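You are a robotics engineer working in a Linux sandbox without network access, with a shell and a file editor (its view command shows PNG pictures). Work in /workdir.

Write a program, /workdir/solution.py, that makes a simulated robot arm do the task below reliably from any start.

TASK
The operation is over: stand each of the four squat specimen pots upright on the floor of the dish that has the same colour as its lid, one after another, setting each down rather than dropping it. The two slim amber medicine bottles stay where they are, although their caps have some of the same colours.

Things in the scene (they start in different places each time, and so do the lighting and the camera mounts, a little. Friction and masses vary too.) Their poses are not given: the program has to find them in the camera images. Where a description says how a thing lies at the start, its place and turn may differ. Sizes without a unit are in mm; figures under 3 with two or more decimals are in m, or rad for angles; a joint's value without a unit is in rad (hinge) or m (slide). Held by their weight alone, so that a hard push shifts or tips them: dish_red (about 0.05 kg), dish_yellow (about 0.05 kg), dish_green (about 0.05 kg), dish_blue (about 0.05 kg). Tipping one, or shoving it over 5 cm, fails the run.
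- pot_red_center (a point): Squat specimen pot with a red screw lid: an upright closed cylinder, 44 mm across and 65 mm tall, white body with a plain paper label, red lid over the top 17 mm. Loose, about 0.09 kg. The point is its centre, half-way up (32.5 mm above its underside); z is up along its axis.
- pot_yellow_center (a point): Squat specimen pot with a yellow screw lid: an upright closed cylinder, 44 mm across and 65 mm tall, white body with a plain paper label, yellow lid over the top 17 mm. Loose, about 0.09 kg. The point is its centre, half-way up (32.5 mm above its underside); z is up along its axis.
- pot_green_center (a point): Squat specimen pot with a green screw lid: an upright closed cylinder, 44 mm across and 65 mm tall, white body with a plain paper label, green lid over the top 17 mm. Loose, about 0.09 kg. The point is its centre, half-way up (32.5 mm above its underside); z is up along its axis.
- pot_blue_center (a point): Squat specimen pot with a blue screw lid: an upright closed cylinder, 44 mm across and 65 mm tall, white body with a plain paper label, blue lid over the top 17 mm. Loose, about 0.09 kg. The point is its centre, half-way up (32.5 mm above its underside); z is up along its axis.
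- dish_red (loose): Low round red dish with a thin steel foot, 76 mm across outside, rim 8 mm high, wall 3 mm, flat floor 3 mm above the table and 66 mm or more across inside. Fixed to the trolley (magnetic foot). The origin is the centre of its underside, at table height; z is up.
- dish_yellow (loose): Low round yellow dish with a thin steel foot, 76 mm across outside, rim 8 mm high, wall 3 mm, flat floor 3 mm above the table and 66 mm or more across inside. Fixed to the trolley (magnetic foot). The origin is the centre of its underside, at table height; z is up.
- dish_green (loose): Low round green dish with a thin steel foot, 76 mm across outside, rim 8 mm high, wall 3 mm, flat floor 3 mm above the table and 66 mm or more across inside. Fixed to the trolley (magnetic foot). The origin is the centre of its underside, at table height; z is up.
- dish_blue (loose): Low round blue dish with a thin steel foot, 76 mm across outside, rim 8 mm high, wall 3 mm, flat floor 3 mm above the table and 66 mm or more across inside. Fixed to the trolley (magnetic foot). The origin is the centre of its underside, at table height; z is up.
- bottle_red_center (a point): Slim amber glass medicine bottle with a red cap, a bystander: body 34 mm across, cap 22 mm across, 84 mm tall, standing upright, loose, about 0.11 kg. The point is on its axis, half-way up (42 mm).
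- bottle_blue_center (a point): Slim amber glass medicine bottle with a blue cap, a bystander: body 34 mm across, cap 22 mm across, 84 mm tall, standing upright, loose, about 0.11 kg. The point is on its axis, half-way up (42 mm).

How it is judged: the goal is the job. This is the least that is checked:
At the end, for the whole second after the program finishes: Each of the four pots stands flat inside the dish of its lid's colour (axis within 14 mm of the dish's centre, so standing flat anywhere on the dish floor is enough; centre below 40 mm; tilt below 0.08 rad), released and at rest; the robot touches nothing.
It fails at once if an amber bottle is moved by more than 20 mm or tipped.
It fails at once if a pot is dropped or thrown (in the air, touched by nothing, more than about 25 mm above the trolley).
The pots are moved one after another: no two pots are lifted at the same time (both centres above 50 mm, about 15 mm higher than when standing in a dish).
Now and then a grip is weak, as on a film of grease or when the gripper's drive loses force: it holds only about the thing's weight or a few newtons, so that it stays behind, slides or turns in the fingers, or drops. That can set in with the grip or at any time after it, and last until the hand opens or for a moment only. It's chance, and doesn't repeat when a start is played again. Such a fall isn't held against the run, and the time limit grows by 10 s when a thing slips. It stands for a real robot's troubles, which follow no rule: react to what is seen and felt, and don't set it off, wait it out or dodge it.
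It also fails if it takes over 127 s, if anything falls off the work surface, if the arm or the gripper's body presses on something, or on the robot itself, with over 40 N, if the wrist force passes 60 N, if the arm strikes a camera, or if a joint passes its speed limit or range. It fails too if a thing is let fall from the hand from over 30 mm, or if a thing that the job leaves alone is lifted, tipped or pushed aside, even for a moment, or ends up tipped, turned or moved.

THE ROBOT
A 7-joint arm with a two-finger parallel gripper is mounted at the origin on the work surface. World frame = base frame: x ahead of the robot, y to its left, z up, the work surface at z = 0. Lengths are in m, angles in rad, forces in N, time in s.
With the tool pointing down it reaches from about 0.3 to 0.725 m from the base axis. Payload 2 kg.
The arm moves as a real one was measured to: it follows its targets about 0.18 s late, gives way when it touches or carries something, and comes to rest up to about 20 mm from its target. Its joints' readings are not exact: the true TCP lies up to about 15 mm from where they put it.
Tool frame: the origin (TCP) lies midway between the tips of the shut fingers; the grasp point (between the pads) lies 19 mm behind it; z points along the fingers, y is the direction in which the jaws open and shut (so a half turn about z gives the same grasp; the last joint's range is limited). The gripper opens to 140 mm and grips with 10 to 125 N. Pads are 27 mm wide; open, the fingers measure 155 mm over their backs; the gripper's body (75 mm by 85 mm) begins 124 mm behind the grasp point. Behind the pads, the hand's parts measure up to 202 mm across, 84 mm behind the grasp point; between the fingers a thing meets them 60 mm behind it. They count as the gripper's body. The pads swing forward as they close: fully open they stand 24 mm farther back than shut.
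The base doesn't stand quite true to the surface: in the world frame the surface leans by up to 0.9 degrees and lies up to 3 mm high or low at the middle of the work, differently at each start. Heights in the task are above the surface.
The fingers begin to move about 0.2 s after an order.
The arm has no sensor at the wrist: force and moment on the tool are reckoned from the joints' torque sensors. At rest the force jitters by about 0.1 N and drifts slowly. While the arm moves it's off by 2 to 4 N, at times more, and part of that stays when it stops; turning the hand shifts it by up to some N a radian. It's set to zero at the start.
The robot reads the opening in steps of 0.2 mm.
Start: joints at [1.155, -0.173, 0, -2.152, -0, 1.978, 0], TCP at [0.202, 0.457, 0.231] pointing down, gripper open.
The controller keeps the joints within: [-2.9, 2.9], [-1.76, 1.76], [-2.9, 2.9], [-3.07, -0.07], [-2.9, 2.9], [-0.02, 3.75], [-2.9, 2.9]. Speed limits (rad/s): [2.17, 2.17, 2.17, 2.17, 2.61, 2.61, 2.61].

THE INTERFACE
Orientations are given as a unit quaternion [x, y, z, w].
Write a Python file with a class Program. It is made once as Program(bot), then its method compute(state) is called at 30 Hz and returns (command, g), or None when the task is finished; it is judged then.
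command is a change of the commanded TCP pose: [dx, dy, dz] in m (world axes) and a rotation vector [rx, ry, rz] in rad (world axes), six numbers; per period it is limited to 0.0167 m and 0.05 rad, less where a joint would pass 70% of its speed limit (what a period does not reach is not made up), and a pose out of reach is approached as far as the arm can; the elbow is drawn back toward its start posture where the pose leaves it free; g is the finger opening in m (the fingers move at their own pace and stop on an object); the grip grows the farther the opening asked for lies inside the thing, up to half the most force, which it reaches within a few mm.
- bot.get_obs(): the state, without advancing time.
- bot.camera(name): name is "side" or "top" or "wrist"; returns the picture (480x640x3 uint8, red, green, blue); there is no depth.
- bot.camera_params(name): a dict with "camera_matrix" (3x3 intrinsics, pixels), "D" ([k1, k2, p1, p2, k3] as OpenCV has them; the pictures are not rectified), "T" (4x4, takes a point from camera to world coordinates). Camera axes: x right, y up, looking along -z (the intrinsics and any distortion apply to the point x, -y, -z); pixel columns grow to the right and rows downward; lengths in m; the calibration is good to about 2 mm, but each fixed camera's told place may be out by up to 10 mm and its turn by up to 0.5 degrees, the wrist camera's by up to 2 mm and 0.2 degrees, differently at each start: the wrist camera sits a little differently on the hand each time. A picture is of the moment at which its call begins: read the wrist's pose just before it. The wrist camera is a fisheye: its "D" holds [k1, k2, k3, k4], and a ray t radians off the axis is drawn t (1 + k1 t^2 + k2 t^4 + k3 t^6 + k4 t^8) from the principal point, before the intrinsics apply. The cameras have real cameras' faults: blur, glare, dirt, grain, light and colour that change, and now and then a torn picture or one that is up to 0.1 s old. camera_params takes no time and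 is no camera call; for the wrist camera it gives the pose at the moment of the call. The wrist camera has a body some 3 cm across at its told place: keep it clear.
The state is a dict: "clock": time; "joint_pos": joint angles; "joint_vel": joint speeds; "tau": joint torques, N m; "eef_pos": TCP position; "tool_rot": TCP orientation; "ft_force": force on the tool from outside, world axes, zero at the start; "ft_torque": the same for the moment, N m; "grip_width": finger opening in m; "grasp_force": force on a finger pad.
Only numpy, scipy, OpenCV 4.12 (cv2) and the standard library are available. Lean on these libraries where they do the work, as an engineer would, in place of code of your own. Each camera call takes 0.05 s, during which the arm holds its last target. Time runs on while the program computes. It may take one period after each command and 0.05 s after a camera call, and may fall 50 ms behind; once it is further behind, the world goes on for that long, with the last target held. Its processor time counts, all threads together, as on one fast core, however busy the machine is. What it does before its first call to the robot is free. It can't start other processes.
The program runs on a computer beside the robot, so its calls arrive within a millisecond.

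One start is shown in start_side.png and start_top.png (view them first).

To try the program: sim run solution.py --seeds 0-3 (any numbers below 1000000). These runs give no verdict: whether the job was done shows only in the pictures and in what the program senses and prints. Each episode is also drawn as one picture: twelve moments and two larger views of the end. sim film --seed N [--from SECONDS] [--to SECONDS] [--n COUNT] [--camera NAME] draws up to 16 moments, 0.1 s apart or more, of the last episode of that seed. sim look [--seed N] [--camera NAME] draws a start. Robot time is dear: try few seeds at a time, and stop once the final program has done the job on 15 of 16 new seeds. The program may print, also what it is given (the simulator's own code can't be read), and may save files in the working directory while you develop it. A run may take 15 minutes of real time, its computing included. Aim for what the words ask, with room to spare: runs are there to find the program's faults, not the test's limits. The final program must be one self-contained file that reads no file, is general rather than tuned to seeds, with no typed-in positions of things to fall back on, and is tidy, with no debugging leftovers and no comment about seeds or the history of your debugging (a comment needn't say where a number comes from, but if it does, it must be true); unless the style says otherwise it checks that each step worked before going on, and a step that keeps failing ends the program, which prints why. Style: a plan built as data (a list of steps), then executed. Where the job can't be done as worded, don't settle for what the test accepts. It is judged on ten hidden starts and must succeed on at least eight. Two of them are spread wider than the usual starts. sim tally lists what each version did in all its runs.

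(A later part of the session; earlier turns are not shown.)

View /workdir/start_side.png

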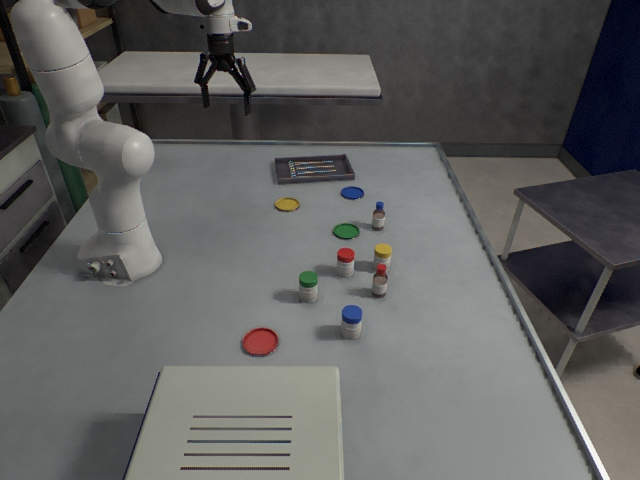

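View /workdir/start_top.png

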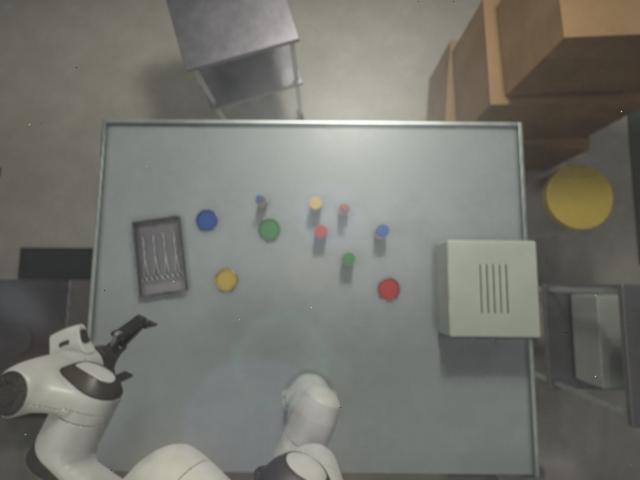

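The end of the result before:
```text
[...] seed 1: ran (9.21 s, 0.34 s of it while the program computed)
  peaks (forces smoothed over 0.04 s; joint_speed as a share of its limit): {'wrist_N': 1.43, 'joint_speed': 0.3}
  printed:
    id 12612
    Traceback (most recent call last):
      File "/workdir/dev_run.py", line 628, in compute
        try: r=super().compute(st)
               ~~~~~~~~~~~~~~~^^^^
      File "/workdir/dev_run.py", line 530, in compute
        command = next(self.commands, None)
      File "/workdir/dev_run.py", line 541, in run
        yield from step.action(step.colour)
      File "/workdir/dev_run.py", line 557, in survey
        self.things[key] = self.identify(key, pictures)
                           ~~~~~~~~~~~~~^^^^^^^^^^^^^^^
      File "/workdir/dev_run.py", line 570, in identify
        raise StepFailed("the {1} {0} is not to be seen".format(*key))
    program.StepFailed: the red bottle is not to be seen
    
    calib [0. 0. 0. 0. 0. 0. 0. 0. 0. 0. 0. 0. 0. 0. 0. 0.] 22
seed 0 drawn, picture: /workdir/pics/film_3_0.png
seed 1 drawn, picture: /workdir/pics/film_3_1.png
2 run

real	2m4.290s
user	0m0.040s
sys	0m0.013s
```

```bash
cd /workdir; cat > dev/lg.py <<'E'
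import pickle,sys,cv2,numpy as np
from scipy.spatial.transform import Rotation as R
np.set_printoptions(precision=1,suppress=True,linewidth=190)
d=pickle.load(open(f'dev/run_{sys.argv[1]}.pkl','rb'));a,b=float(sys.argv[2]),float(sys.argv[3]);k=int(sys.argv[4])
for st,p,r,h,g in d['log'][::k]:
    if a<=st['clock']<=b: print('%.2f'%st['clock'],p[:3,3]*1e3,(p-h)[:3,3]*1e3,(R.from_matrix(p[:3,:3]@h[:3,:3].T).as_rotvec()*1e3).round(),st['ft_force'],'w%.1f f%.1f'%(st['grip_width']*1e3,st['grasp_force']))
ims=[]
for p in d['pics']:
    if a<=p['t']<=b and p['name']=='wrist':
        im=cv2.resize(p['image'][190:330,230:370,::-1],None,fx=2.25,fy=2.25,interpolation=cv2.INTER_CUBIC);cv2.putText(im,'%.1f'%p['t'],(5,20),0,.7,(0,0,255),2);ims.append(im)
if ims:
    ims=ims[:30];ims+=[ims[0]*0]*(-len(ims)%6)
    cv2.imwrite('m.png',np.vstack([np.hstack(ims[i:i+6]) for i in range(0,len(ims),6)]))
E
python3 dev/lg.py 93494 9 21 3;python3 dev/lg.py 93494 33 48 3; python3 dev/lg.py 93494 9 48 3000
```

View /workdir/pics/film_3_0.png

View /workdir/m.png

```text
9.01 [620.9 -71.2 115.3] [11.9 -1.  -9.7] [-14.  -5.   5.] [  1.5 -13.1  -0.3] w72.0 f0.0
9.11 [624.1 -71.3 115.2] [15.1 -1.1 -9.8] [-14.  -7.   4.] [  1.4 -13.4  -1.4] w72.0 f0.0
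9.21 [625.  -71.4 116.4] [16.  -1.2 -8.6] [-14.  -8.   4.] [  1.6 -12.7   0. ] w72.0 f0.0
9.31 [625.5 -71.4 117.3] [16.5 -1.2 -7.7] [-14.  -8.   4.] [  2.  -12.6   0.3] w72.0 f0.0
9.41 [625.7 -74.4 116.2] [0. 0. 0.] [0. 0. 0.] [  2.4 -11.9  -0.1] w72.0 f0.0
9.73 [625.7 -74.4 116.2] [-0.  0. -0.] [ 0.  0. -0.] [  2.5 -12.5  -0.4] w72.0 f0.0
9.83 [625.7 -74.4 116.2] [ 0.1 -0.   0.3] [-0.  0. -0.] [  2.8 -12.5   0. ] w72.0 f0.0
9.93 [625.2 -74.2 115.2] [ 2.3 -0.4  3.6] [-2. -0. -0.] [  2.6 -13.2   1.8] w72.0 f0.0
10.03 [621.5 -73.5 111. ] [ 3.1 -0.5  6.6] [-2.  5. -1.] [  2.4 -11.1  -0.2] w72.0 f0.0
10.13 [614.9 -72.5 103.8] [ 1.1 -0.5  7. ] [-2. 15. -3.] [  5.9 -11.3   0.4] w72.0 f0.0
10.23 [609.8 -72.   96.1] [-0.6 -0.7  4.8] [-2. 19. -4.] [  3.7 -13.3  -0.7] w72.0 f0.0
10.33 [607.1 -71.8  90.5] [-0.6  0.1 -1.5] [ 0. -0. -0.] [  3.6 -12.2   0.3] w72.0 f0.0
10.43 [606.4 -71.5  87.6] [-1.4  0.4 -4.4] [ 1. -2. -0.] [  3.3 -11.9  -0.4] w72.0 f0.0
10.53 [606.4 -71.2  86.5] [-1.4  0.7 -4.8] [ 1. -4. -0.] [  2.7 -11.4  -0.1] w72.0 f0.0
10.63 [606.7 -70.9  85.4] [-1.2  0.9 -2.2] [ 1. -5. -0.] [  3.5 -12.2   1. ] w72.0 f0.0
10.73 [607.1 -70.9  82.5] [-0.9  0.9  1.3] [ 1. -6. -1.] [  2.5 -11.9   1.5] w72.0 f0.0
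10.83 [607.5 -71.   76.7] [-0.7  0.6  3.6] [ 1. -6. -1.] [  2.8 -11.6   2.1] w72.0 f0.0
10.93 [607.8 -71.3  67.9] [-0.6  0.3  4.1] [ 0. -5. -2.] [  2.4 -11.8  -1.4] w72.0 f0.0
11.03 [608.1 -71.5  56.8] [-0.7 -0.   2.9] [-1. -4. -3.] [  2.7 -11.9  -0.2] w72.0 f0.0
11.13 [608.2 -71.7  44.8] [-0.8 -0.3  0.8] [-1. -2. -4.] [  2.  -12.5   0.7] w72.0 f0.0
11.23 [608.3 -71.7  33.6] [-0.9 -0.4 -1.5] [-2.  0. -5.] [  2.3 -12.3  -0.4] w72.0 f0.0
11.33 [608.5 -71.6  24.3] [-0.9 -0.4 -3.2] [-2.  2. -5.] [  1.9 -12.3  -1.1] w72.0 f0.0
11.43 [608.8 -71.5  18. ] [-0.8 -0.4 -4. ] [-2.  3. -5.] [  3.5 -11.7  -1.2] w72.0 f0.0
11.53 [609.  -71.4  15.1] [-0.6 -0.3 -4.1] [-1.  4. -5.] [  3.  -11.5   0.1] w72.0 f0.0
11.63 [609.2 -71.3  14.8] [-0.4 -0.1 -4.2] [-1.  3. -5.] [  2.8 -11.6   0.5] w66.1 f0.0
11.73 [609.5 -71.2  15. ] [-0.1 -0.1 -4. ] [-1.  2. -5.] [ -3.8 -12.1  19.4] w42.4 f57.1
11.83 [610.3 -71.3  16. ] [ 0.7 -0.2 -3. ] [-1. -0. -6.] [  3.  -12.   -1.9] w42.2 f61.5
11.93 [610.1 -71.1  15.7] [-0.   0.1 -0. ] [0. 0. 0.] [  4.  -12.   -1.6] w42.2 f62.2
12.08 [610.1 -70.9  15.7] [ 0.   0.3 -0.4] [ 1. -0.  0.] [  3.8 -12.4  -1.8] w43.4 f18.0
12.18 [610.1 -70.9  15.7] [ 0.   0.3 -1.6] [ 1. -0.  0.] [  3.8 -12.4  -2.1] w43.4 f17.8
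12.28 [610.7 -70.9  16.8] [ 0.6  0.3 -6.9] [ 1. -2.  0.] [  2.2 -11.9  -2.4] w43.4 f17.8
12.38 [612.8 -71.1  21.2] [  2.7   0.1 -10.7] [ 0. -9. -0.] [  1.3 -12.9  -1.6] w43.4 f17.8
12.53 [614.2 -71.1  31.6] [ 4.1  0.1 -8.1] [  1. -15.  -0.] [  3.7 -11.3  -2.5] w43.4 f17.7
12.63 [614.1 -71.   37.5] [0. 0. 0.] [0. 0. 0.] [  2.4 -11.9  -1.9] w43.4 f17.7
12.73 [613.2 -70.8  41. ] [-0.8  0.2  3.5] [ 1.  1. -0.] [  3.1 -11.6  -2.1] w43.4 f17.7
12.83 [612.3 -70.5  43.1] [2.1 0.5 3.4] [ 1.  3. -0.] [  4.7 -12.1  -1.7] w43.4 f17.7
12.93 [612.4 -68.3  43.8] [ 1.6 -0.4  4. ] [ 2.  3. -1.] [  3.7 -13.9  -1. ] w43.4 f17.7
13.08 [613.2 -59.2  43.7] [ 1.1 -3.9  3.9] [ 7.  2. -2.] [  4.  -11.9   0.3] w43.4 f17.8
13.18 [613.5 -51.6  43.4] [ 1.2 -3.4  3.7] [10.  2.  0.] [  2.9 -13.4  -0.4] w43.4 f17.8
13.28 [613.2 -40.9  42.6] [ 0.8 -1.   2.9] [13.  3.  5.] [  3.  -15.8  -1.3] w43.4 f17.8
13.38 [611.7 -25.7  41. ] [0.4 0.2 1.2] [16.  6.  4.] [  3.6 -13.1  -1.8] w43.4 f17.8
13.48 [607.8  -7.7  38.6] [ 0.7  3.2 -1.2] [20. 12.  2.] [  3.5 -12.3  -1.3] w43.4 f17.8
13.63 [596.2  16.7  36.2] [ 3.7  3.4 -3.6] [18. 22. -5.] [  3.9 -14.2  -3.2] w43.4 f17.8
13.73 [588.4  27.5  36.5] [-0.5  9.6 -3.3] [15. 24.  4.] [  6.4 -12.2  -2. ] w43.4 f17.7
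13.83 [579.2  37.3  37.5] [ 1.1  5.4 -2.3] [12. 21.  1.] [  3.6 -13.   -1.5] w43.4 f17.7
13.93 [569.7  48.8  39.1] [ 0.2  1.8 -0.6] [ 8. 18. -1.] [  2.6 -13.7  -2.4] w43.4 f17.8
14.08 [559.6  69.7  42.1] [-4.  -3.9  2.3] [ 3. 11. -4.] [  3.4 -11.8  -0.6] w43.4 f17.8
14.18 [556.3  82.7  43.3] [-7.  -5.5  3.6] [ 2.  8. -6.] [  3.9 -12.8  -0.2] w43.4 f17.8
14.28 [555.2  93.3  43.7] [-8.2  0.6  3.9] [0. 5. 2.] [  3.8 -12.5  -1.3] w43.4 f17.8
14.38 [554.2 103.2  44. ] [-10.   -1.4   4.2] [-1.  1.  2.] [  3.9 -12.7  -0.5] w43.4 f17.8
14.48 [553.5 111.9  44.2] [-12.   -2.2   4.5] [-2. -1.  2.] [  3.8 -12.   -0.6] w43.4 f17.8
14.63 [556.3 120.9  44.2] [-11.3  -2.    4.4] [-1. -6.  2.] [  3.8 -11.5  -2.1] w43.4 f17.8
14.73 [559.5 123.4  43.2] [-8.3 -0.3  3.4] [-0. -7.  4.] [  2.8 -10.8  -1.6] w43.4 f17.8
14.83 [563.1 124.4  41.7] [-4.7  0.7  1.9] [ 1. -8.  3.] [  3.6 -11.9  -0.4] w43.4 f17.8
14.93 [566.4 125.2  40. ] [ 2.2  0.5 -1.1] [ 1. -0. -0.] [  4.1 -10.8  -1.4] w43.4 f17.8
15.03 [569.1 125.3  38.3] [ 4.8  0.5 -2.8] [ 1.  0. -2.] [  3.2 -10.9  -0.4] w43.4 f17.8
15.18 [570.7 124.2  34.8] [ 4.4  0.  -0.3] [ 1. -1. -2.] [  2.9 -11.1   0.3] w43.4 f17.8
15.28 [570.7 123.4  32. ] [ 3.9 -0.6 -1.5] [ 0.  1. -3.] [  4.3 -11.5  -0.3] w43.4 f17.8
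15.38 [570.2 122.8  29.5] [ 2.4 -0.9 -1.2] [-1.  3. -2.] [  3.3 -12.   -1.4] w43.4 f17.8
15.48 [569.6 122.8  28.4] [ 1.8 -0.9 -2.3] [-2.  5. -2.] [  3.  -11.2  -1.2] w43.4 f17.8
15.63 [569.5 123.4  28.4] [ 1.7 -0.3 -2.4] [-3.  5. -0.] [  4.9 -11.5  -1.3] w43.4 f17.8
15.73 [569.4 123.7  28.4] [ 1.6  0.  -2.4] [-3.  4.  1.] [  5.6 -11.1  -1.3] w43.4 f17.8
15.83 [569.3 123.8  28.3] [ 1.5  0.1 -2.4] [-4.  4.  1.] [  4.9 -10.9  -1.5] w43.4 f17.8
15.93 [569.4 123.6  28.3] [ 1.6 -0.1 -2.4] [-5.  4.  1.] [  5.  -10.   -1.6] w43.4 f17.8
16.03 [569.4 123.4  28.3] [ 1.6 -0.4 -2.5] [-5.  4.  1.] [  5.1 -10.1  -1.3] w43.4 f17.8
16.18 [569.5 123.   28.3] [ 1.7 -0.7 -2.5] [-6.  4.  1.] [  4.7 -10.   -1.6] w43.4 f17.8
16.28 [569.5 122.9  28.3] [ 1.7 -0.8 -2.5] [-6.  4.  1.] [ 4.3 -9.8 -1.3] w43.4 f17.8
16.38 [569.6 122.9  28.4] [ 1.8 -0.9 -2.4] [-7.  4.  1.] [  4.  -10.   -1.3] w43.4 f17.8
16.48 [569.8 122.9  28.8] [ 2.  -0.8 -1.9] [-7.  3.  1.] [ 4.9 -9.8 -1.8] w43.4 f17.8
16.58 [570.2 122.9  29.6] [ 2.4 -0.8 -1.1] [-7.  1.  1.] [  4.8 -10.   -2.1] w43.4 f17.8
16.73 [570.9 123.1  31. ] [ 3.1 -0.6  0.2] [-7. -1.  1.] [ 3.6 -9.6 -2.3] w43.4 f17.8
16.83 [571.2 123.1  31.5] [ 3.4 -0.6  0.8] [-7. -2.  2.] [ 3.9 -9.9 -3. ] w43.4 f17.8
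16.93 [571.3 123.1  31.8] [ 3.5 -0.6  1. ] [-8. -2.  2.] [  4.5 -10.7  -2.8] w43.4 f17.8
17.03 [571.4 123.   31.8] [ 3.6 -0.7  1. ] [-8. -3.  2.] [  4.3 -10.8  -2.6] w43.4 f17.8
17.18 [571.1 123.   31.6] [ 3.3 -0.8  0.9] [-8. -2.  1.] [  4.3 -10.6  -2.8] w43.4 f17.8
17.28 [570.4 123.   31.3] [ 2.5 -0.7  0.5] [-8. -1.  1.] [  4.8 -11.2  -2.5] w43.4 f17.8
17.38 [569.4 123.1  31. ] [ 1.6 -0.6  0.2] [-7.  0. -0.] [  5.1 -12.2  -2.2] w43.4 f17.8
17.48 [568.6 123.3  30.6] [ 0.8 -0.4 -0.1] [-6.  1. -2.] [  4.  -13.5  -2.4] w43.4 f17.8
17.58 [567.9 123.5  29.7] [ 0.1 -0.2  0.7] [-5.  0. -3.] [  3.7 -12.7  -3.4] w43.4 f17.8
17.68 [567.2 123.6  28.4] [-0.7 -0.1  1.3] [-4.  0. -4.] [  3.  -12.   -2.9] w43.4 f17.8
17.78 [566.4 123.5  27.2] [-1.4 -0.2  1.8] [-3. -0. -5.] [  3.1 -10.1  -1.2] w43.4 f17.8
17.88 [565.8 123.4  26.1] [-2.  -0.4  2.6] [-2. -1. -6.] [  3.6 -10.   -1.8] w43.4 f17.8
17.98 [565.4 123.2  25.3] [-2.4 -0.5  3.6] [-2. -1. -7.] [  4.5 -10.7  -0.4] w43.4 f17.8
18.08 [565.2 123.1  24.7] [-2.6 -0.6  4.8] [-2. -2. -7.] [  5.4 -10.    0.1] w43.4 f17.8
18.18 [565.  123.   24.2] [-2.8 -0.7  6.1] [-1. -2. -8.] [  5.2 -10.1  -0.7] w43.4 f17.8
18.28 [565.1 123.   23.6] [-2.7 -0.7  7.3] [-1. -3. -8.] [  5.4 -10.8  -0.8] w43.4 f17.8
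18.38 [565.2 123.1  22.4] [-2.6 -0.6  7.8] [-1. -3. -8.] [  4.9 -11.6   0.1] w43.4 f17.8
18.48 [565.3 123.2  20.5] [-2.5 -0.5  7.8] [-1. -3. -9.] [  4.7 -12.2   2.6] w43.4 f17.6
18.58 [565.4 123.   19.6] [-2.4 -0.7  8.6] [-1. -3. -9.] [  4.3 -11.6   3.4] w43.4 f17.8
18.68 [565.4 123.   19.4] [-2.4 -0.8 10.2] [-1. -3. -9.] [  3.6 -11.2   3.3] w43.4 f17.8
18.78 [565.5 122.9  19. ] [-2.3 -0.8 11.1] [-1. -3. -9.] [  3.6 -11.    2.7] w43.4 f17.8
18.88 [565.7 123.1  18. ] [-2.1 -0.6 10.1] [-1. -3. -9.] [  5.2 -12.2   0.8] w65.7 f0.0
18.98 [565.6 123.3  16.5] [-2.2 -0.4  8.6] [-1. -3. -9.] [  5.  -12.3  -0. ] w72.0 f0.0
19.08 [565.5 123.4  15.5] [0. 0. 0.] [0. 0. 0.] [  5.6 -12.3   0.3] w72.0 f0.0
19.18 [565.4 123.4  15.2] [-0.1 -0.  -0.3] [-0.  0. -0.] [  5.2 -11.5   0.2] w72.0 f0.0
19.28 [565.4 123.4  15.2] [-0.1 -0.  -0.7] [-0.  0. -0.] [  5.4 -11.3   0.2] w72.0 f0.0
19.38 [566.7 123.7  16.2] [ 1.2  0.3 -5.4] [ 1. -2. -1.] [  3.5 -11.4  -2.1] w72.0 f0.0
19.48 [570.3 124.4  21.4] [  4.8   1.  -11.2] [  2. -10.  -1.] [  4.  -10.5  -1.5] w72.0 f0.0
19.58 [572.4 124.7  33.1] [  6.9   1.3 -14.3] [  2. -12.  -2.] [ 5.3 -9.6 -2.6] w72.0 f0.0
19.68 [573.1 124.6  51.7] [  7.6   1.3 -12.7] [  1. -11.  -3.] [  4.3 -11.8  -0.8] w72.0 f0.0
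19.78 [572.7 124.5  74.6] [ 7.2  1.2 -7.3] [  0. -10.  -3.] [  4.5 -11.7  -1.4] w72.0 f0.0
19.88 [571.2 124.4  98.2] [ 5.7  1.1 -0.1] [  0. -10.  -3.] [  4.3 -10.5  -0.8] w72.0 f0.0
19.98 [569.  124.3 118.3] [3.5 0.9 6.2] [  1. -11.  -2.] [  5.  -11.3   1.1] w72.0 f0.0
20.08 [566.8 124.1 131.6] [-1.5 -0.1  8. ] [ 0. -1.  1.] [ 4.1 -8.7 -0.9] w72.0 f0.0
20.18 [565.4 123.6 136.8] [-2.8 -0.6 13.2] [ 1. -1.  1.] [  4.1 -10.4  -0.3] w72.0 f0.0
20.28 [565.7 120.8 136.5] [-2.8  0.3 12.9] [-0. -0.  3.] [  3.4 -10.4  -1.1] w72.0 f0.0
20.38 [566.4 112.8 134.7] [-2.9  2.9 11.1] [-2.  3.  4.] [  4.5 -10.2  -0.5] w72.0 f0.0
20.48 [567.2  98.2 131.6] [-3.5  5.   7.9] [-3.  8.  5.] [ 5.8 -8.9 -0.8] w72.0 f0.0
20.58 [568.3  76.3 128.1] [-4.   4.8  4.3] [-4. 14.  5.] [ 4.8 -7.3 -0.1] w72.0 f0.0
20.68 [570.1  48.5 125.2] [-4.2  2.9  1.3] [-3. 19.  4.] [ 4.1 -9.5 -1.5] w72.0 f0.0
20.78 [572.1  16.7 123. ] [-4.5  0.3 -0.9] [-1. 19.  2.] [ 3.1 -9.3 -1.4] w72.0 f0.0
20.88 [573.3 -16.8 121.4] [-5.7 -1.6 -2.6] [ 2. 16. -0.] [ 2.6 -9.9 -1.5] w72.0 f0.0
20.98 [573.9 -50.3 120.8] [-7.7 -2.  -3.4] [ 5. 13. -2.] [  2.5 -10.9   0.1] w72.0 f0.0
33.02 [455.  -14.3 129.1] [-7.6 -2.1  4.1] [-18.   2.   7.] [ 3.8 -9.7  0.1] w72.0 f0.0
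33.12 [454.1 -13.6 127.8] [-8.3 -1.7  2.8] [-17.  -2.   5.] [  4.5 -10.4   0.2] w72.0 f0.0
33.23 [454.5 -13.4 127. ] [-7.9 -1.6  2. ] [-15.  -5.   2.] [  4.9 -11.2   0.2] w72.0 f0.0
33.33 [455.4 -13.6 127.2] [-7.  -1.8  2.2] [-13.  -7.  -1.] [  5.5 -10.4   0.1] w72.0 f0.0
33.42 [456.1 -14.  127.3] [-6.3 -2.2  2.3] [-11.  -9.  -3.] [  4.9 -10.6   0.6] w72.0 f0.0
33.52 [456.3 -14.3 127.1] [-6.1 -2.5  2.1] [-10. -10.  -5.] [ 3.9 -9.9 -0.2] w72.0 f0.0
33.62 [455.7 -13.3 126.5] [0. 0. 0.] [0. 0. 0.] [  4.  -10.   -0.6] w72.0 f0.0
33.92 [455.7 -13.2 126.5] [0.  0.1 0. ] [ 0. -0.  0.] [  3.9 -10.5   0.1] w72.0 f0.0
34.02 [456.1 -13.1 126.1] [ 0.3  0.1 -0. ] [ 0. -1.  0.] [  3.3 -10.9   0.4] w72.0 f0.0
34.12 [457.5 -12.9 123.5] [0.8 0.1 2.7] [ 0. -3. -0.] [  3.1 -10.9   1.6] w72.0 f0.0
34.23 [459.5 -12.4 117.1] [1.1 0.1 5.4] [-0. -6. -1.] [  2.7 -11.7   0.3] w72.0 f0.0
34.33 [461.1 -11.9 107.2] [0.9 0.  5.6] [-1. -6. -2.] [  3.9 -11.4  -0.1] w72.0 f0.0
34.42 [462.  -11.4  96.3] [0.4 0.1 2.9] [-0. -3. -2.] [  3.9 -12.7   0.8] w72.0 f0.0
34.52 [462.  -11.1  87.7] [-0.1  0.2 -5.3] [ 1.  4. -0.] [  4.1 -10.5   1.1] w72.0 f0.0
34.62 [461.7 -11.   83.3] [-0.4  0.3 -9.7] [ 3.  8. -1.] [  4.6 -10.3   0.3] w72.0 f0.0
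34.73 [462.  -10.9  82.3] [-0.2  0.4 -9.1] [ 3.  8. -1.] [ 4.  -9.7  1.6] w72.0 f0.0
34.83 [462.9 -10.8  82.4] [ 0.8  0.6 -4.5] [ 3.  6. -1.] [  4.  -11.    1.6] w72.0 f0.0
34.92 [463.7 -10.6  81. ] [1.6 0.7 0.8] [ 3.  1. -1.] [  4.8 -11.7   0.5] w72.0 f0.0
35.02 [463.9 -10.4  76.4] [1.8 0.9 4.5] [ 4. -2. -1.] [  3.1 -10.1   0.3] w72.0 f0.0
35.12 [463.4 -10.2  68.4] [1.2 1.1 5.9] [ 5. -4. -1.] [  4.2 -10.2  -0.7] w72.0 f0.0
35.23 [462.5 -10.   57.8] [0.3 1.3 5.1] [ 6. -4. -2.] [  3.8 -11.7   0.6] w72.0 f0.0
35.33 [461.6  -9.8  46.1] [-0.6  1.5  2.9] [ 7. -3. -3.] [  3.6 -11.1   0.5] w72.0 f0.0
35.42 [460.9  -9.6  34.9] [-1.3  1.7  0.4] [ 9. -1. -4.] [  4.2 -12.4  -0.5] w72.0 f0.0
35.52 [460.6  -9.5  25.3] [-1.6  1.9 -1.8] [10.  2. -5.] [  3.8 -12.3   0.7] w72.0 f0.0
35.62 [460.6  -9.4  18.4] [-1.7  2.  -3.5] [11.  3. -6.] [  4.3 -10.8  -0.3] w72.0 f0.0
35.73 [460.4  -9.3  14.5] [-1.8  2.  -4.6] [11.  5. -6.] [  3.4 -10.7   0.5] w72.0 f0.0
35.83 [460.3  -9.6  13.8] [-1.9  1.7 -5.2] [10.  5. -5.] [  2.3 -11.4   1.4] w72.0 f0.0
35.92 [460.6 -10.   13.9] [-1.7  1.3 -5.1] [ 9.  5. -3.] [  2.3 -11.6   1.2] w72.0 f0.0
36.02 [460.6 -10.5  13.9] [-1.6  0.9 -5.1] [ 7.  4. -1.] [  3.1 -11.6   2.7] w72.0 f0.0
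36.12 [460.7 -10.9  14. ] [-1.5  0.5 -5. ] [6. 4. 0.] [  3.6 -11.    2. ] w72.0 f0.0
36.23 [461.3 -11.1  14.3] [-1.   0.2 -4.7] [4. 3. 1.] [  5.  -10.1   0.9] w72.0 f0.0
36.33 [462.3 -11.3  15. ] [ 0.1  0.1 -4. ] [3. 2. 1.] [  3.5 -10.1  -0.7] w72.0 f0.0
36.42 [463.4 -11.3  16.1] [ 1.2  0.  -2.9] [ 2. -1.  1.] [  2.1 -10.7  -1.5] w72.0 f0.0
36.52 [464.3 -11.3  17.3] [ 2.1  0.  -1.7] [ 2. -4.  1.] [  2.9 -10.4  -1.2] w72.0 f0.0
36.62 [465.1 -11.3  18.4] [ 2.9  0.  -0.6] [ 1. -6.  1.] [  2.1 -10.2  -0.9] w72.0 f0.0
36.73 [465.7 -11.3  19.2] [3.4 0.  0.2] [ 1. -8.  1.] [  1.9 -10.6  -1.2] w72.0 f0.0
36.83 [466.  -11.3  19.7] [3.7 0.  0.7] [ 0. -9.  1.] [  2.8 -10.7  -0.4] w72.0 f0.0
36.92 [466.  -11.3  19.8] [3.8 0.  0.8] [ 0. -9.  1.] [  3.2 -10.6  -0.6] w72.0 f0.0
37.02 [466.  -11.4  19.8] [ 3.8 -0.   0.8] [ 0. -9.  0.] [  3.1 -10.5  -0.9] w72.0 f0.0
37.12 [466.  -11.4  19.8] [ 3.8 -0.   0.8] [ 0. -9.  0.] [  3.3 -10.6  -0.5] w72.0 f0.0
37.23 [466.  -11.4  19.8] [ 3.8 -0.1  0.8] [ 0. -9.  0.] [  3.3 -10.9  -0.5] w72.0 f0.0
37.33 [465.8 -11.4  19.8] [ 3.6 -0.1  0.8] [ 0. -8.  0.] [  3.4 -11.3  -0.6] w72.0 f0.0
37.42 [465.2 -11.4  19.6] [ 3.  -0.   0.6] [ 0. -7.  0.] [  4.5 -11.7   0. ] w72.0 f0.0
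37.52 [464.6 -11.4  19.4] [ 2.4 -0.   0.4] [ 0. -5.  0.] [  4.5 -11.7   0.1] w72.0 f0.0
37.62 [464.  -11.4  19.3] [ 1.8 -0.   0.3] [ 0. -3.  0.] [  4.8 -12.4  -0.8] w72.0 f0.0
37.73 [463.8 -11.4  19.2] [ 1.5 -0.   0.2] [ 0. -2.  0.] [  4.1 -12.4   0. ] w72.0 f0.0
37.83 [463.7 -11.4  19.2] [ 1.5 -0.   0.2] [ 0. -2.  0.] [  4.2 -12.3  -0.1] w49.7 f0.0
37.92 [464.  -11.4  20.7] [ 1.8 -0.1  1.7] [-0. -4.  0.] [  3.7 -11.7  -1.1] w42.0 f61.6
38.02 [463.2 -11.4  20.4] [0. 0. 0.] [0. 0. 0.] [  3.5 -10.9  -1.3] w42.0 f61.6
38.17 [462.  -11.4  19.6] [-1.3 -0.  -0.7] [ 0.  2. -0.] [  4.8 -12.6  -1.5] w42.0 f61.6
38.27 [461.9 -11.4  19.7] [-1.3 -0.  -2.2] [-0.  2. -0.] [  5.6 -12.3  -2.5] w42.0 f61.6
38.38 [460.9 -11.4  21. ] [-2.3 -0.  -4.8] [-0.  5.  0.] [  5.5 -12.1  -2.1] w42.0 f61.6
38.48 [459.7 -11.4  25.6] [-3.6 -0.1 -8.1] [-1.  7.  0.] [  4.8 -10.8  -4. ] w42.0 f61.6
38.58 [459.3 -11.5  33.1] [-4.  -0.1 -8. ] [-1.  6.  0.] [  3.9 -11.5  -2.6] w42.0 f61.6
38.73 [460.5 -11.6  43.8] [ 0.3 -0.   1.8] [-0. -2.  0.] [  4.5 -10.6  -1.6] w42.0 f61.6
38.83 [461.3 -11.6  47.4] [ 1.1 -0.   5.5] [-0. -4.  0.] [  3.9 -11.3  -3. ] w42.0 f61.6
38.92 [462.4 -11.3  49.1] [-0.6 -0.2  4.7] [-1. -5.  1.] [  5.3 -10.6  -3. ] w43.3 f19.5
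39.02 [462.3 -10.3  49.1] [ 0.6 -0.7  4.8] [-1. -4.  1.] [  4.5 -10.8  -2. ] w43.6 f10.2
39.17 [461.6  -6.8  48.9] [ 4.5 -2.3  4.6] [-1. -2.  1.] [  3.7 -10.8  -1. ] w43.6 f5.3
39.27 [461.3  -3.9  48.8] [ 8.4 -3.9  4.4] [-1. -2.  3.] [  4.3 -13.2   0.6] w43.3 f9.0
39.38 [459.2  -0.6  48. ] [ 7.9 -2.4  3.6] [-1.  1. -1.] [  5.3 -11.    1.1] w43.3 f10.0
39.48 [453.6   4.5  46.5] [ 7.7 -3.1  2.2] [-1.  6. -1.] [  4.7 -12.3  -0.5] w43.3 f10.5
39.58 [445.1  11.7  45.2] [ 5.6 -2.6  0.8] [-2. 12. -1.] [  5.9 -11.4   0.6] w43.3 f10.9
39.73 [429.7  24.3  44.4] [ 2.8 -2.8  0.1] [-6. 18.  3.] [  5.  -11.5  -0.4] w43.3 f11.2
39.83 [420.3  31.3  44.6] [-1.  -1.5  0.2] [-8. 20.  5.] [  6.  -10.7  -0.5] w43.3 f11.2
39.92 [411.3  38.2  44.7] [-4.1 -0.7  0.3] [-12.  20.   4.] [  5.4 -12.7  -0.6] w43.3 f11.2
40.02 [402.4  46.3  44.8] [-3.6 -2.2  0.5] [-15.  18.   5.] [  4.9 -12.1  -1.2] w43.3 f11.2
40.12 [393.5  56.5  44.9] [-2.9 -2.6  0.6] [-16.  14.   5.] [  4.5 -12.2  -0.2] w43.3 f10.1
40.27 [380.8  74.   45.1] [-0.6 -5.7  0.7] [-15.  10.  10.] [  3.7 -11.6   0.5] w43.3 f10.0
40.38 [374.7  84.6  45.2] [-4.5  0.2  0.8] [-14.   7.   3.] [  4.6 -12.7   0.7] w43.3 f10.0
40.48 [370.3  97.8  45.3] [-4.1 -2.1  0.9] [-13.   4.   2.] [  4.  -13.1  -1.3] w43.3 f10.0
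40.58 [367.3 113.4  45.4] [-5.5 -3.2  1.1] [-13.  -1.   1.] [  4.9 -10.4  -0.9] w43.3 f9.9
40.73 [364.8 136.5  46.9] [-9.9 -8.8  2.6] [-14. -13.   3.] [  1.4 -13.6  -2. ] w40.5 f62.2
40.83 [367.4 150.   49.6] [-12.9 -12.    5.2] [-12. -21.   6.] [  2.  -12.5  -2.1] w40.5 f61.8
40.92 [373.1 163.1  50.6] [-10.4  -3.9   6.2] [ -7. -23.  -3.] [  0.2 -13.6  -1.1] w40.5 f61.8
41.02 [384.5 178.7  50.9] [-10.2  -2.2   6.6] [  2. -23.  -6.] [  0.8 -11.5  -1. ] w40.5 f61.8
41.12 [401.4 193.4  50.1] [-7.5  1.6  5.7] [  9. -24.  -5.] [  1.6 -12.6  -0.5] w40.5 f61.9
41.27 [430.7 208.5  48. ] [-6.3  7.7  3.6] [ 14. -20.   0.] [  2.8 -10.6   2.3] w40.5 f62.0
41.38 [447.6 212.1  48. ] [-1.1 10.5  3.6] [ 16. -14.  -1.] [ -0.7 -12.8   5.2] w40.5 f62.4
41.48 [464.1 212.   48. ] [ 3.7 10.2  3.6] [ 16. -10.  -4.] [ -0.8 -11.4   4.2] w40.5 f62.4
41.58 [481.3 210.4  47.9] [3.6 8.3 3.6] [15. -7. -4.] [ -0.1 -11.8   5.4] w40.5 f62.5
41.67 [498.1 208.9  47.9] [3.5 5.2 3.5] [14. -4. -4.] [ -0.4 -11.8   7. ] w40.5 f62.6
41.83 [519.8 209.7  47.8] [-0.8 -1.5  3.4] [11. -1. -0.] [ -0.1 -12.5   8.9] w40.5 f62.7
41.92 [530.6 212.2  47.8] [ 5.1 -0.8  3.4] [ 8.  1. -5.] [  0.3 -14.9   7.7] w40.5 f62.7
42.02 [541.9 216.2  47.8] [ 2.  -1.7  3.4] [ 6.  2. -3.] [ -1.2 -12.1   6.3] w40.5 f62.7
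42.12 [554.4 220.4  47.8] [ 0.2 -0.2  3.5] [ 4.  3. -1.] [ -0.8 -13.1   9.2] w40.5 f62.8
42.27 [573.5 224.5  47.9] [-3.1  2.7  3.5] [4. 3. 3.] [ -1.7 -13.7  10. ] w40.5 f62.9
42.38 [584.4 225.5  47.9] [-4.4  3.6  3.6] [4. 3. 5.] [ -1.6 -12.   10.8] w40.5 f63.0
42.48 [594.1 225.5  47.9] [1.4 3.7 3.6] [3. 3. 1.] [ -1.1 -12.9  12.4] w40.5 f62.9
42.58 [604.3 225.   47.9] [0.9 3.1 3.6] [1. 3. 2.] [ -2.2 -12.9  11.6] w40.5 f62.9
42.67 [614.3 224.   47.9] [1.2 2.1 3.5] [-0.  2.  3.] [ -0.9 -12.2  10.3] w40.5 f63.0
42.83 [627.1 222.5  47.8] [0.8 0.6 3.5] [-2.  1.  4.] [ -1.7 -10.8  13.9] w40.5 f63.1
42.92 [632.9 221.9  47.8] [2.3 0.  3.5] [-4.  1.  3.] [ -2.6 -13.7  11.4] w40.5 f63.0
43.02 [637.5 221.4  47.8] [ 3.3 -0.4  3.5] [-5.  1.  3.] [ -2.6 -11.9  11.7] w40.5 f63.0
43.12 [641.3 221.1  47.8] [ 3.  -0.8  3.5] [-7.  1.  4.] [ -1.8 -12.6  12.6] w40.5 f63.1
43.23 [643.9 220.9  47.8] [ 1.6 -0.1 -0. ] [-1. -1. -1.] [ -2.4 -11.9  12.7] w40.5 f63.1
43.38 [645.3 220.8  47.7] [ 3.  -0.3  1.2] [-3. -2. -1.] [ -2.7 -10.9  13.2] w40.5 f63.2
43.48 [645.3 220.8  47.6] [ 3.  -0.4  2.5] [-4. -2. -1.] [ -3.4 -11.2  15.8] w40.5 f63.4
43.58 [645.2 220.8  47.5] [ 3.3 -0.8  7.8] [-7. -1.  0.] [ -3.5 -11.3  17.6] w40.5 f63.5
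43.67 [645.2 220.8  47.5] [ 3.4 -1.1 11.8] [-9. -1.  1.] [ -2.7 -11.1  18.4] w40.5 f63.6
43.83 [645.2 220.8  47.4] [ 3.5 -1.  12.1] [-8. -1. -1.] [ -3.1 -11.6  20.3] w40.5 f63.8
43.92 [645.2 220.9  47.4] [ 3.5 -1.  12. ] [-8. -1. -2.] [ -3.2 -12.1  21.2] w40.5 f63.8
44.02 [645.2 220.9  47.3] [ 3.5 -1.  12. ] [-8. -1. -3.] [ -3.6 -13.   23.4] w40.5 f64.0
44.12 [645.3 221.   47.3] [ 3.6 -0.9 11.9] [-7. -1. -4.] [ -4.1 -13.7  24.8] w40.5 f64.2
44.23 [645.3 221.   47.2] [ 3.6 -0.9 11.8] [-7. -1. -5.] [ -5.1 -13.9  27.9] w40.5 f64.4
44.38 [645.4 221.   47.1] [ 3.6 -0.9 11.7] [-6. -1. -6.] [ -6.4 -14.5  30.8] w40.5 f64.7
44.48 [645.4 221.1  47. ] [ 3.6 -0.8 11.6] [-6. -1. -6.] [ -7.1 -14.7  33.1] w40.5 f64.9
44.58 [645.4 221.1  46.9] [ 3.6 -0.8 11.6] [-6. -1. -6.] [ -7.4 -15.   35.1] w40.5 f65.1
44.67 [645.3 221.1  46.9] [ 3.6 -0.8 11.6] [-6. -2. -7.] [ -7.2 -15.   35.3] w40.5 f65.1
44.77 [645.3 221.1  46.9] [ 3.5 -0.8 11.5] [-5. -4. -7.] [ -6.7 -15.2  34.9] w40.5 f65.0
44.92 [645.2 221.1  46.9] [ 3.5 -0.8 11.5] [-4. -6. -7.] [ -5.3 -15.2  34.8] w40.5 f65.0
45.02 [645.2 221.1  46.9] [ 3.5 -0.8 11.5] [-4. -7. -7.] [ -4.6 -15.4  34.7] w40.5 f65.0
45.12 [645.2 221.1  46.9] [ 3.4 -0.8 11.5] [-4. -7. -8.] [ -4.1 -15.9  34.3] w40.5 f65.0
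45.23 [645.1 221.1  46.9] [ 3.4 -0.8 11.5] [-4. -8. -8.] [ -3.3 -16.1  34.3] w40.5 f65.0
45.38 [645.1 221.1  46.9] [ 3.4 -0.8 11.5] [-3. -9. -9.] [ -3.3 -16.   34.1] w40.5 f65.0
45.48 [645.1 221.1  46.9] [ 3.3 -0.8 11.5] [-3. -9. -9.] [ -3.2 -16.1  34.1] w40.5 f65.0
45.58 [645.  221.1  46.9] [ 3.3 -0.7 11.5] [-3. -9. -9.] [ -2.7 -16.2  34.2] w40.5 f65.0
45.67 [645.  221.1  46.9] [ 3.3 -0.7 11.5] [-2. -9. -9.] [ -2.5 -16.3  34.1] w40.5 f65.0
45.77 [645.  221.2  46.9] [ 3.2 -0.7 11.5] [ -2. -10. -10.] [ -2.1 -16.2  34.1] w40.5 f65.0
45.92 [644.9 221.2  46.9] [ 3.2 -0.7 11.5] [ -2. -10.  -9.] [ -1.7 -15.9  34. ] w40.5 f65.0
46.02 [644.9 221.2  46.9] [ 3.2 -0.7 11.5] [ -1. -10.  -9.] [ -1.6 -15.8  33.7] w40.5 f65.0
46.12 [644.9 221.2  46.9] [ 3.1 -0.7 11.5] [ -1. -10.  -8.] [ -1.2 -16.2  34. ] w40.5 f65.0
46.23 [644.8 221.2  46.9] [ 3.1 -0.7 11.5] [-1. -9. -8.] [ -1.  -16.4  33.9] w40.5 f65.0
```

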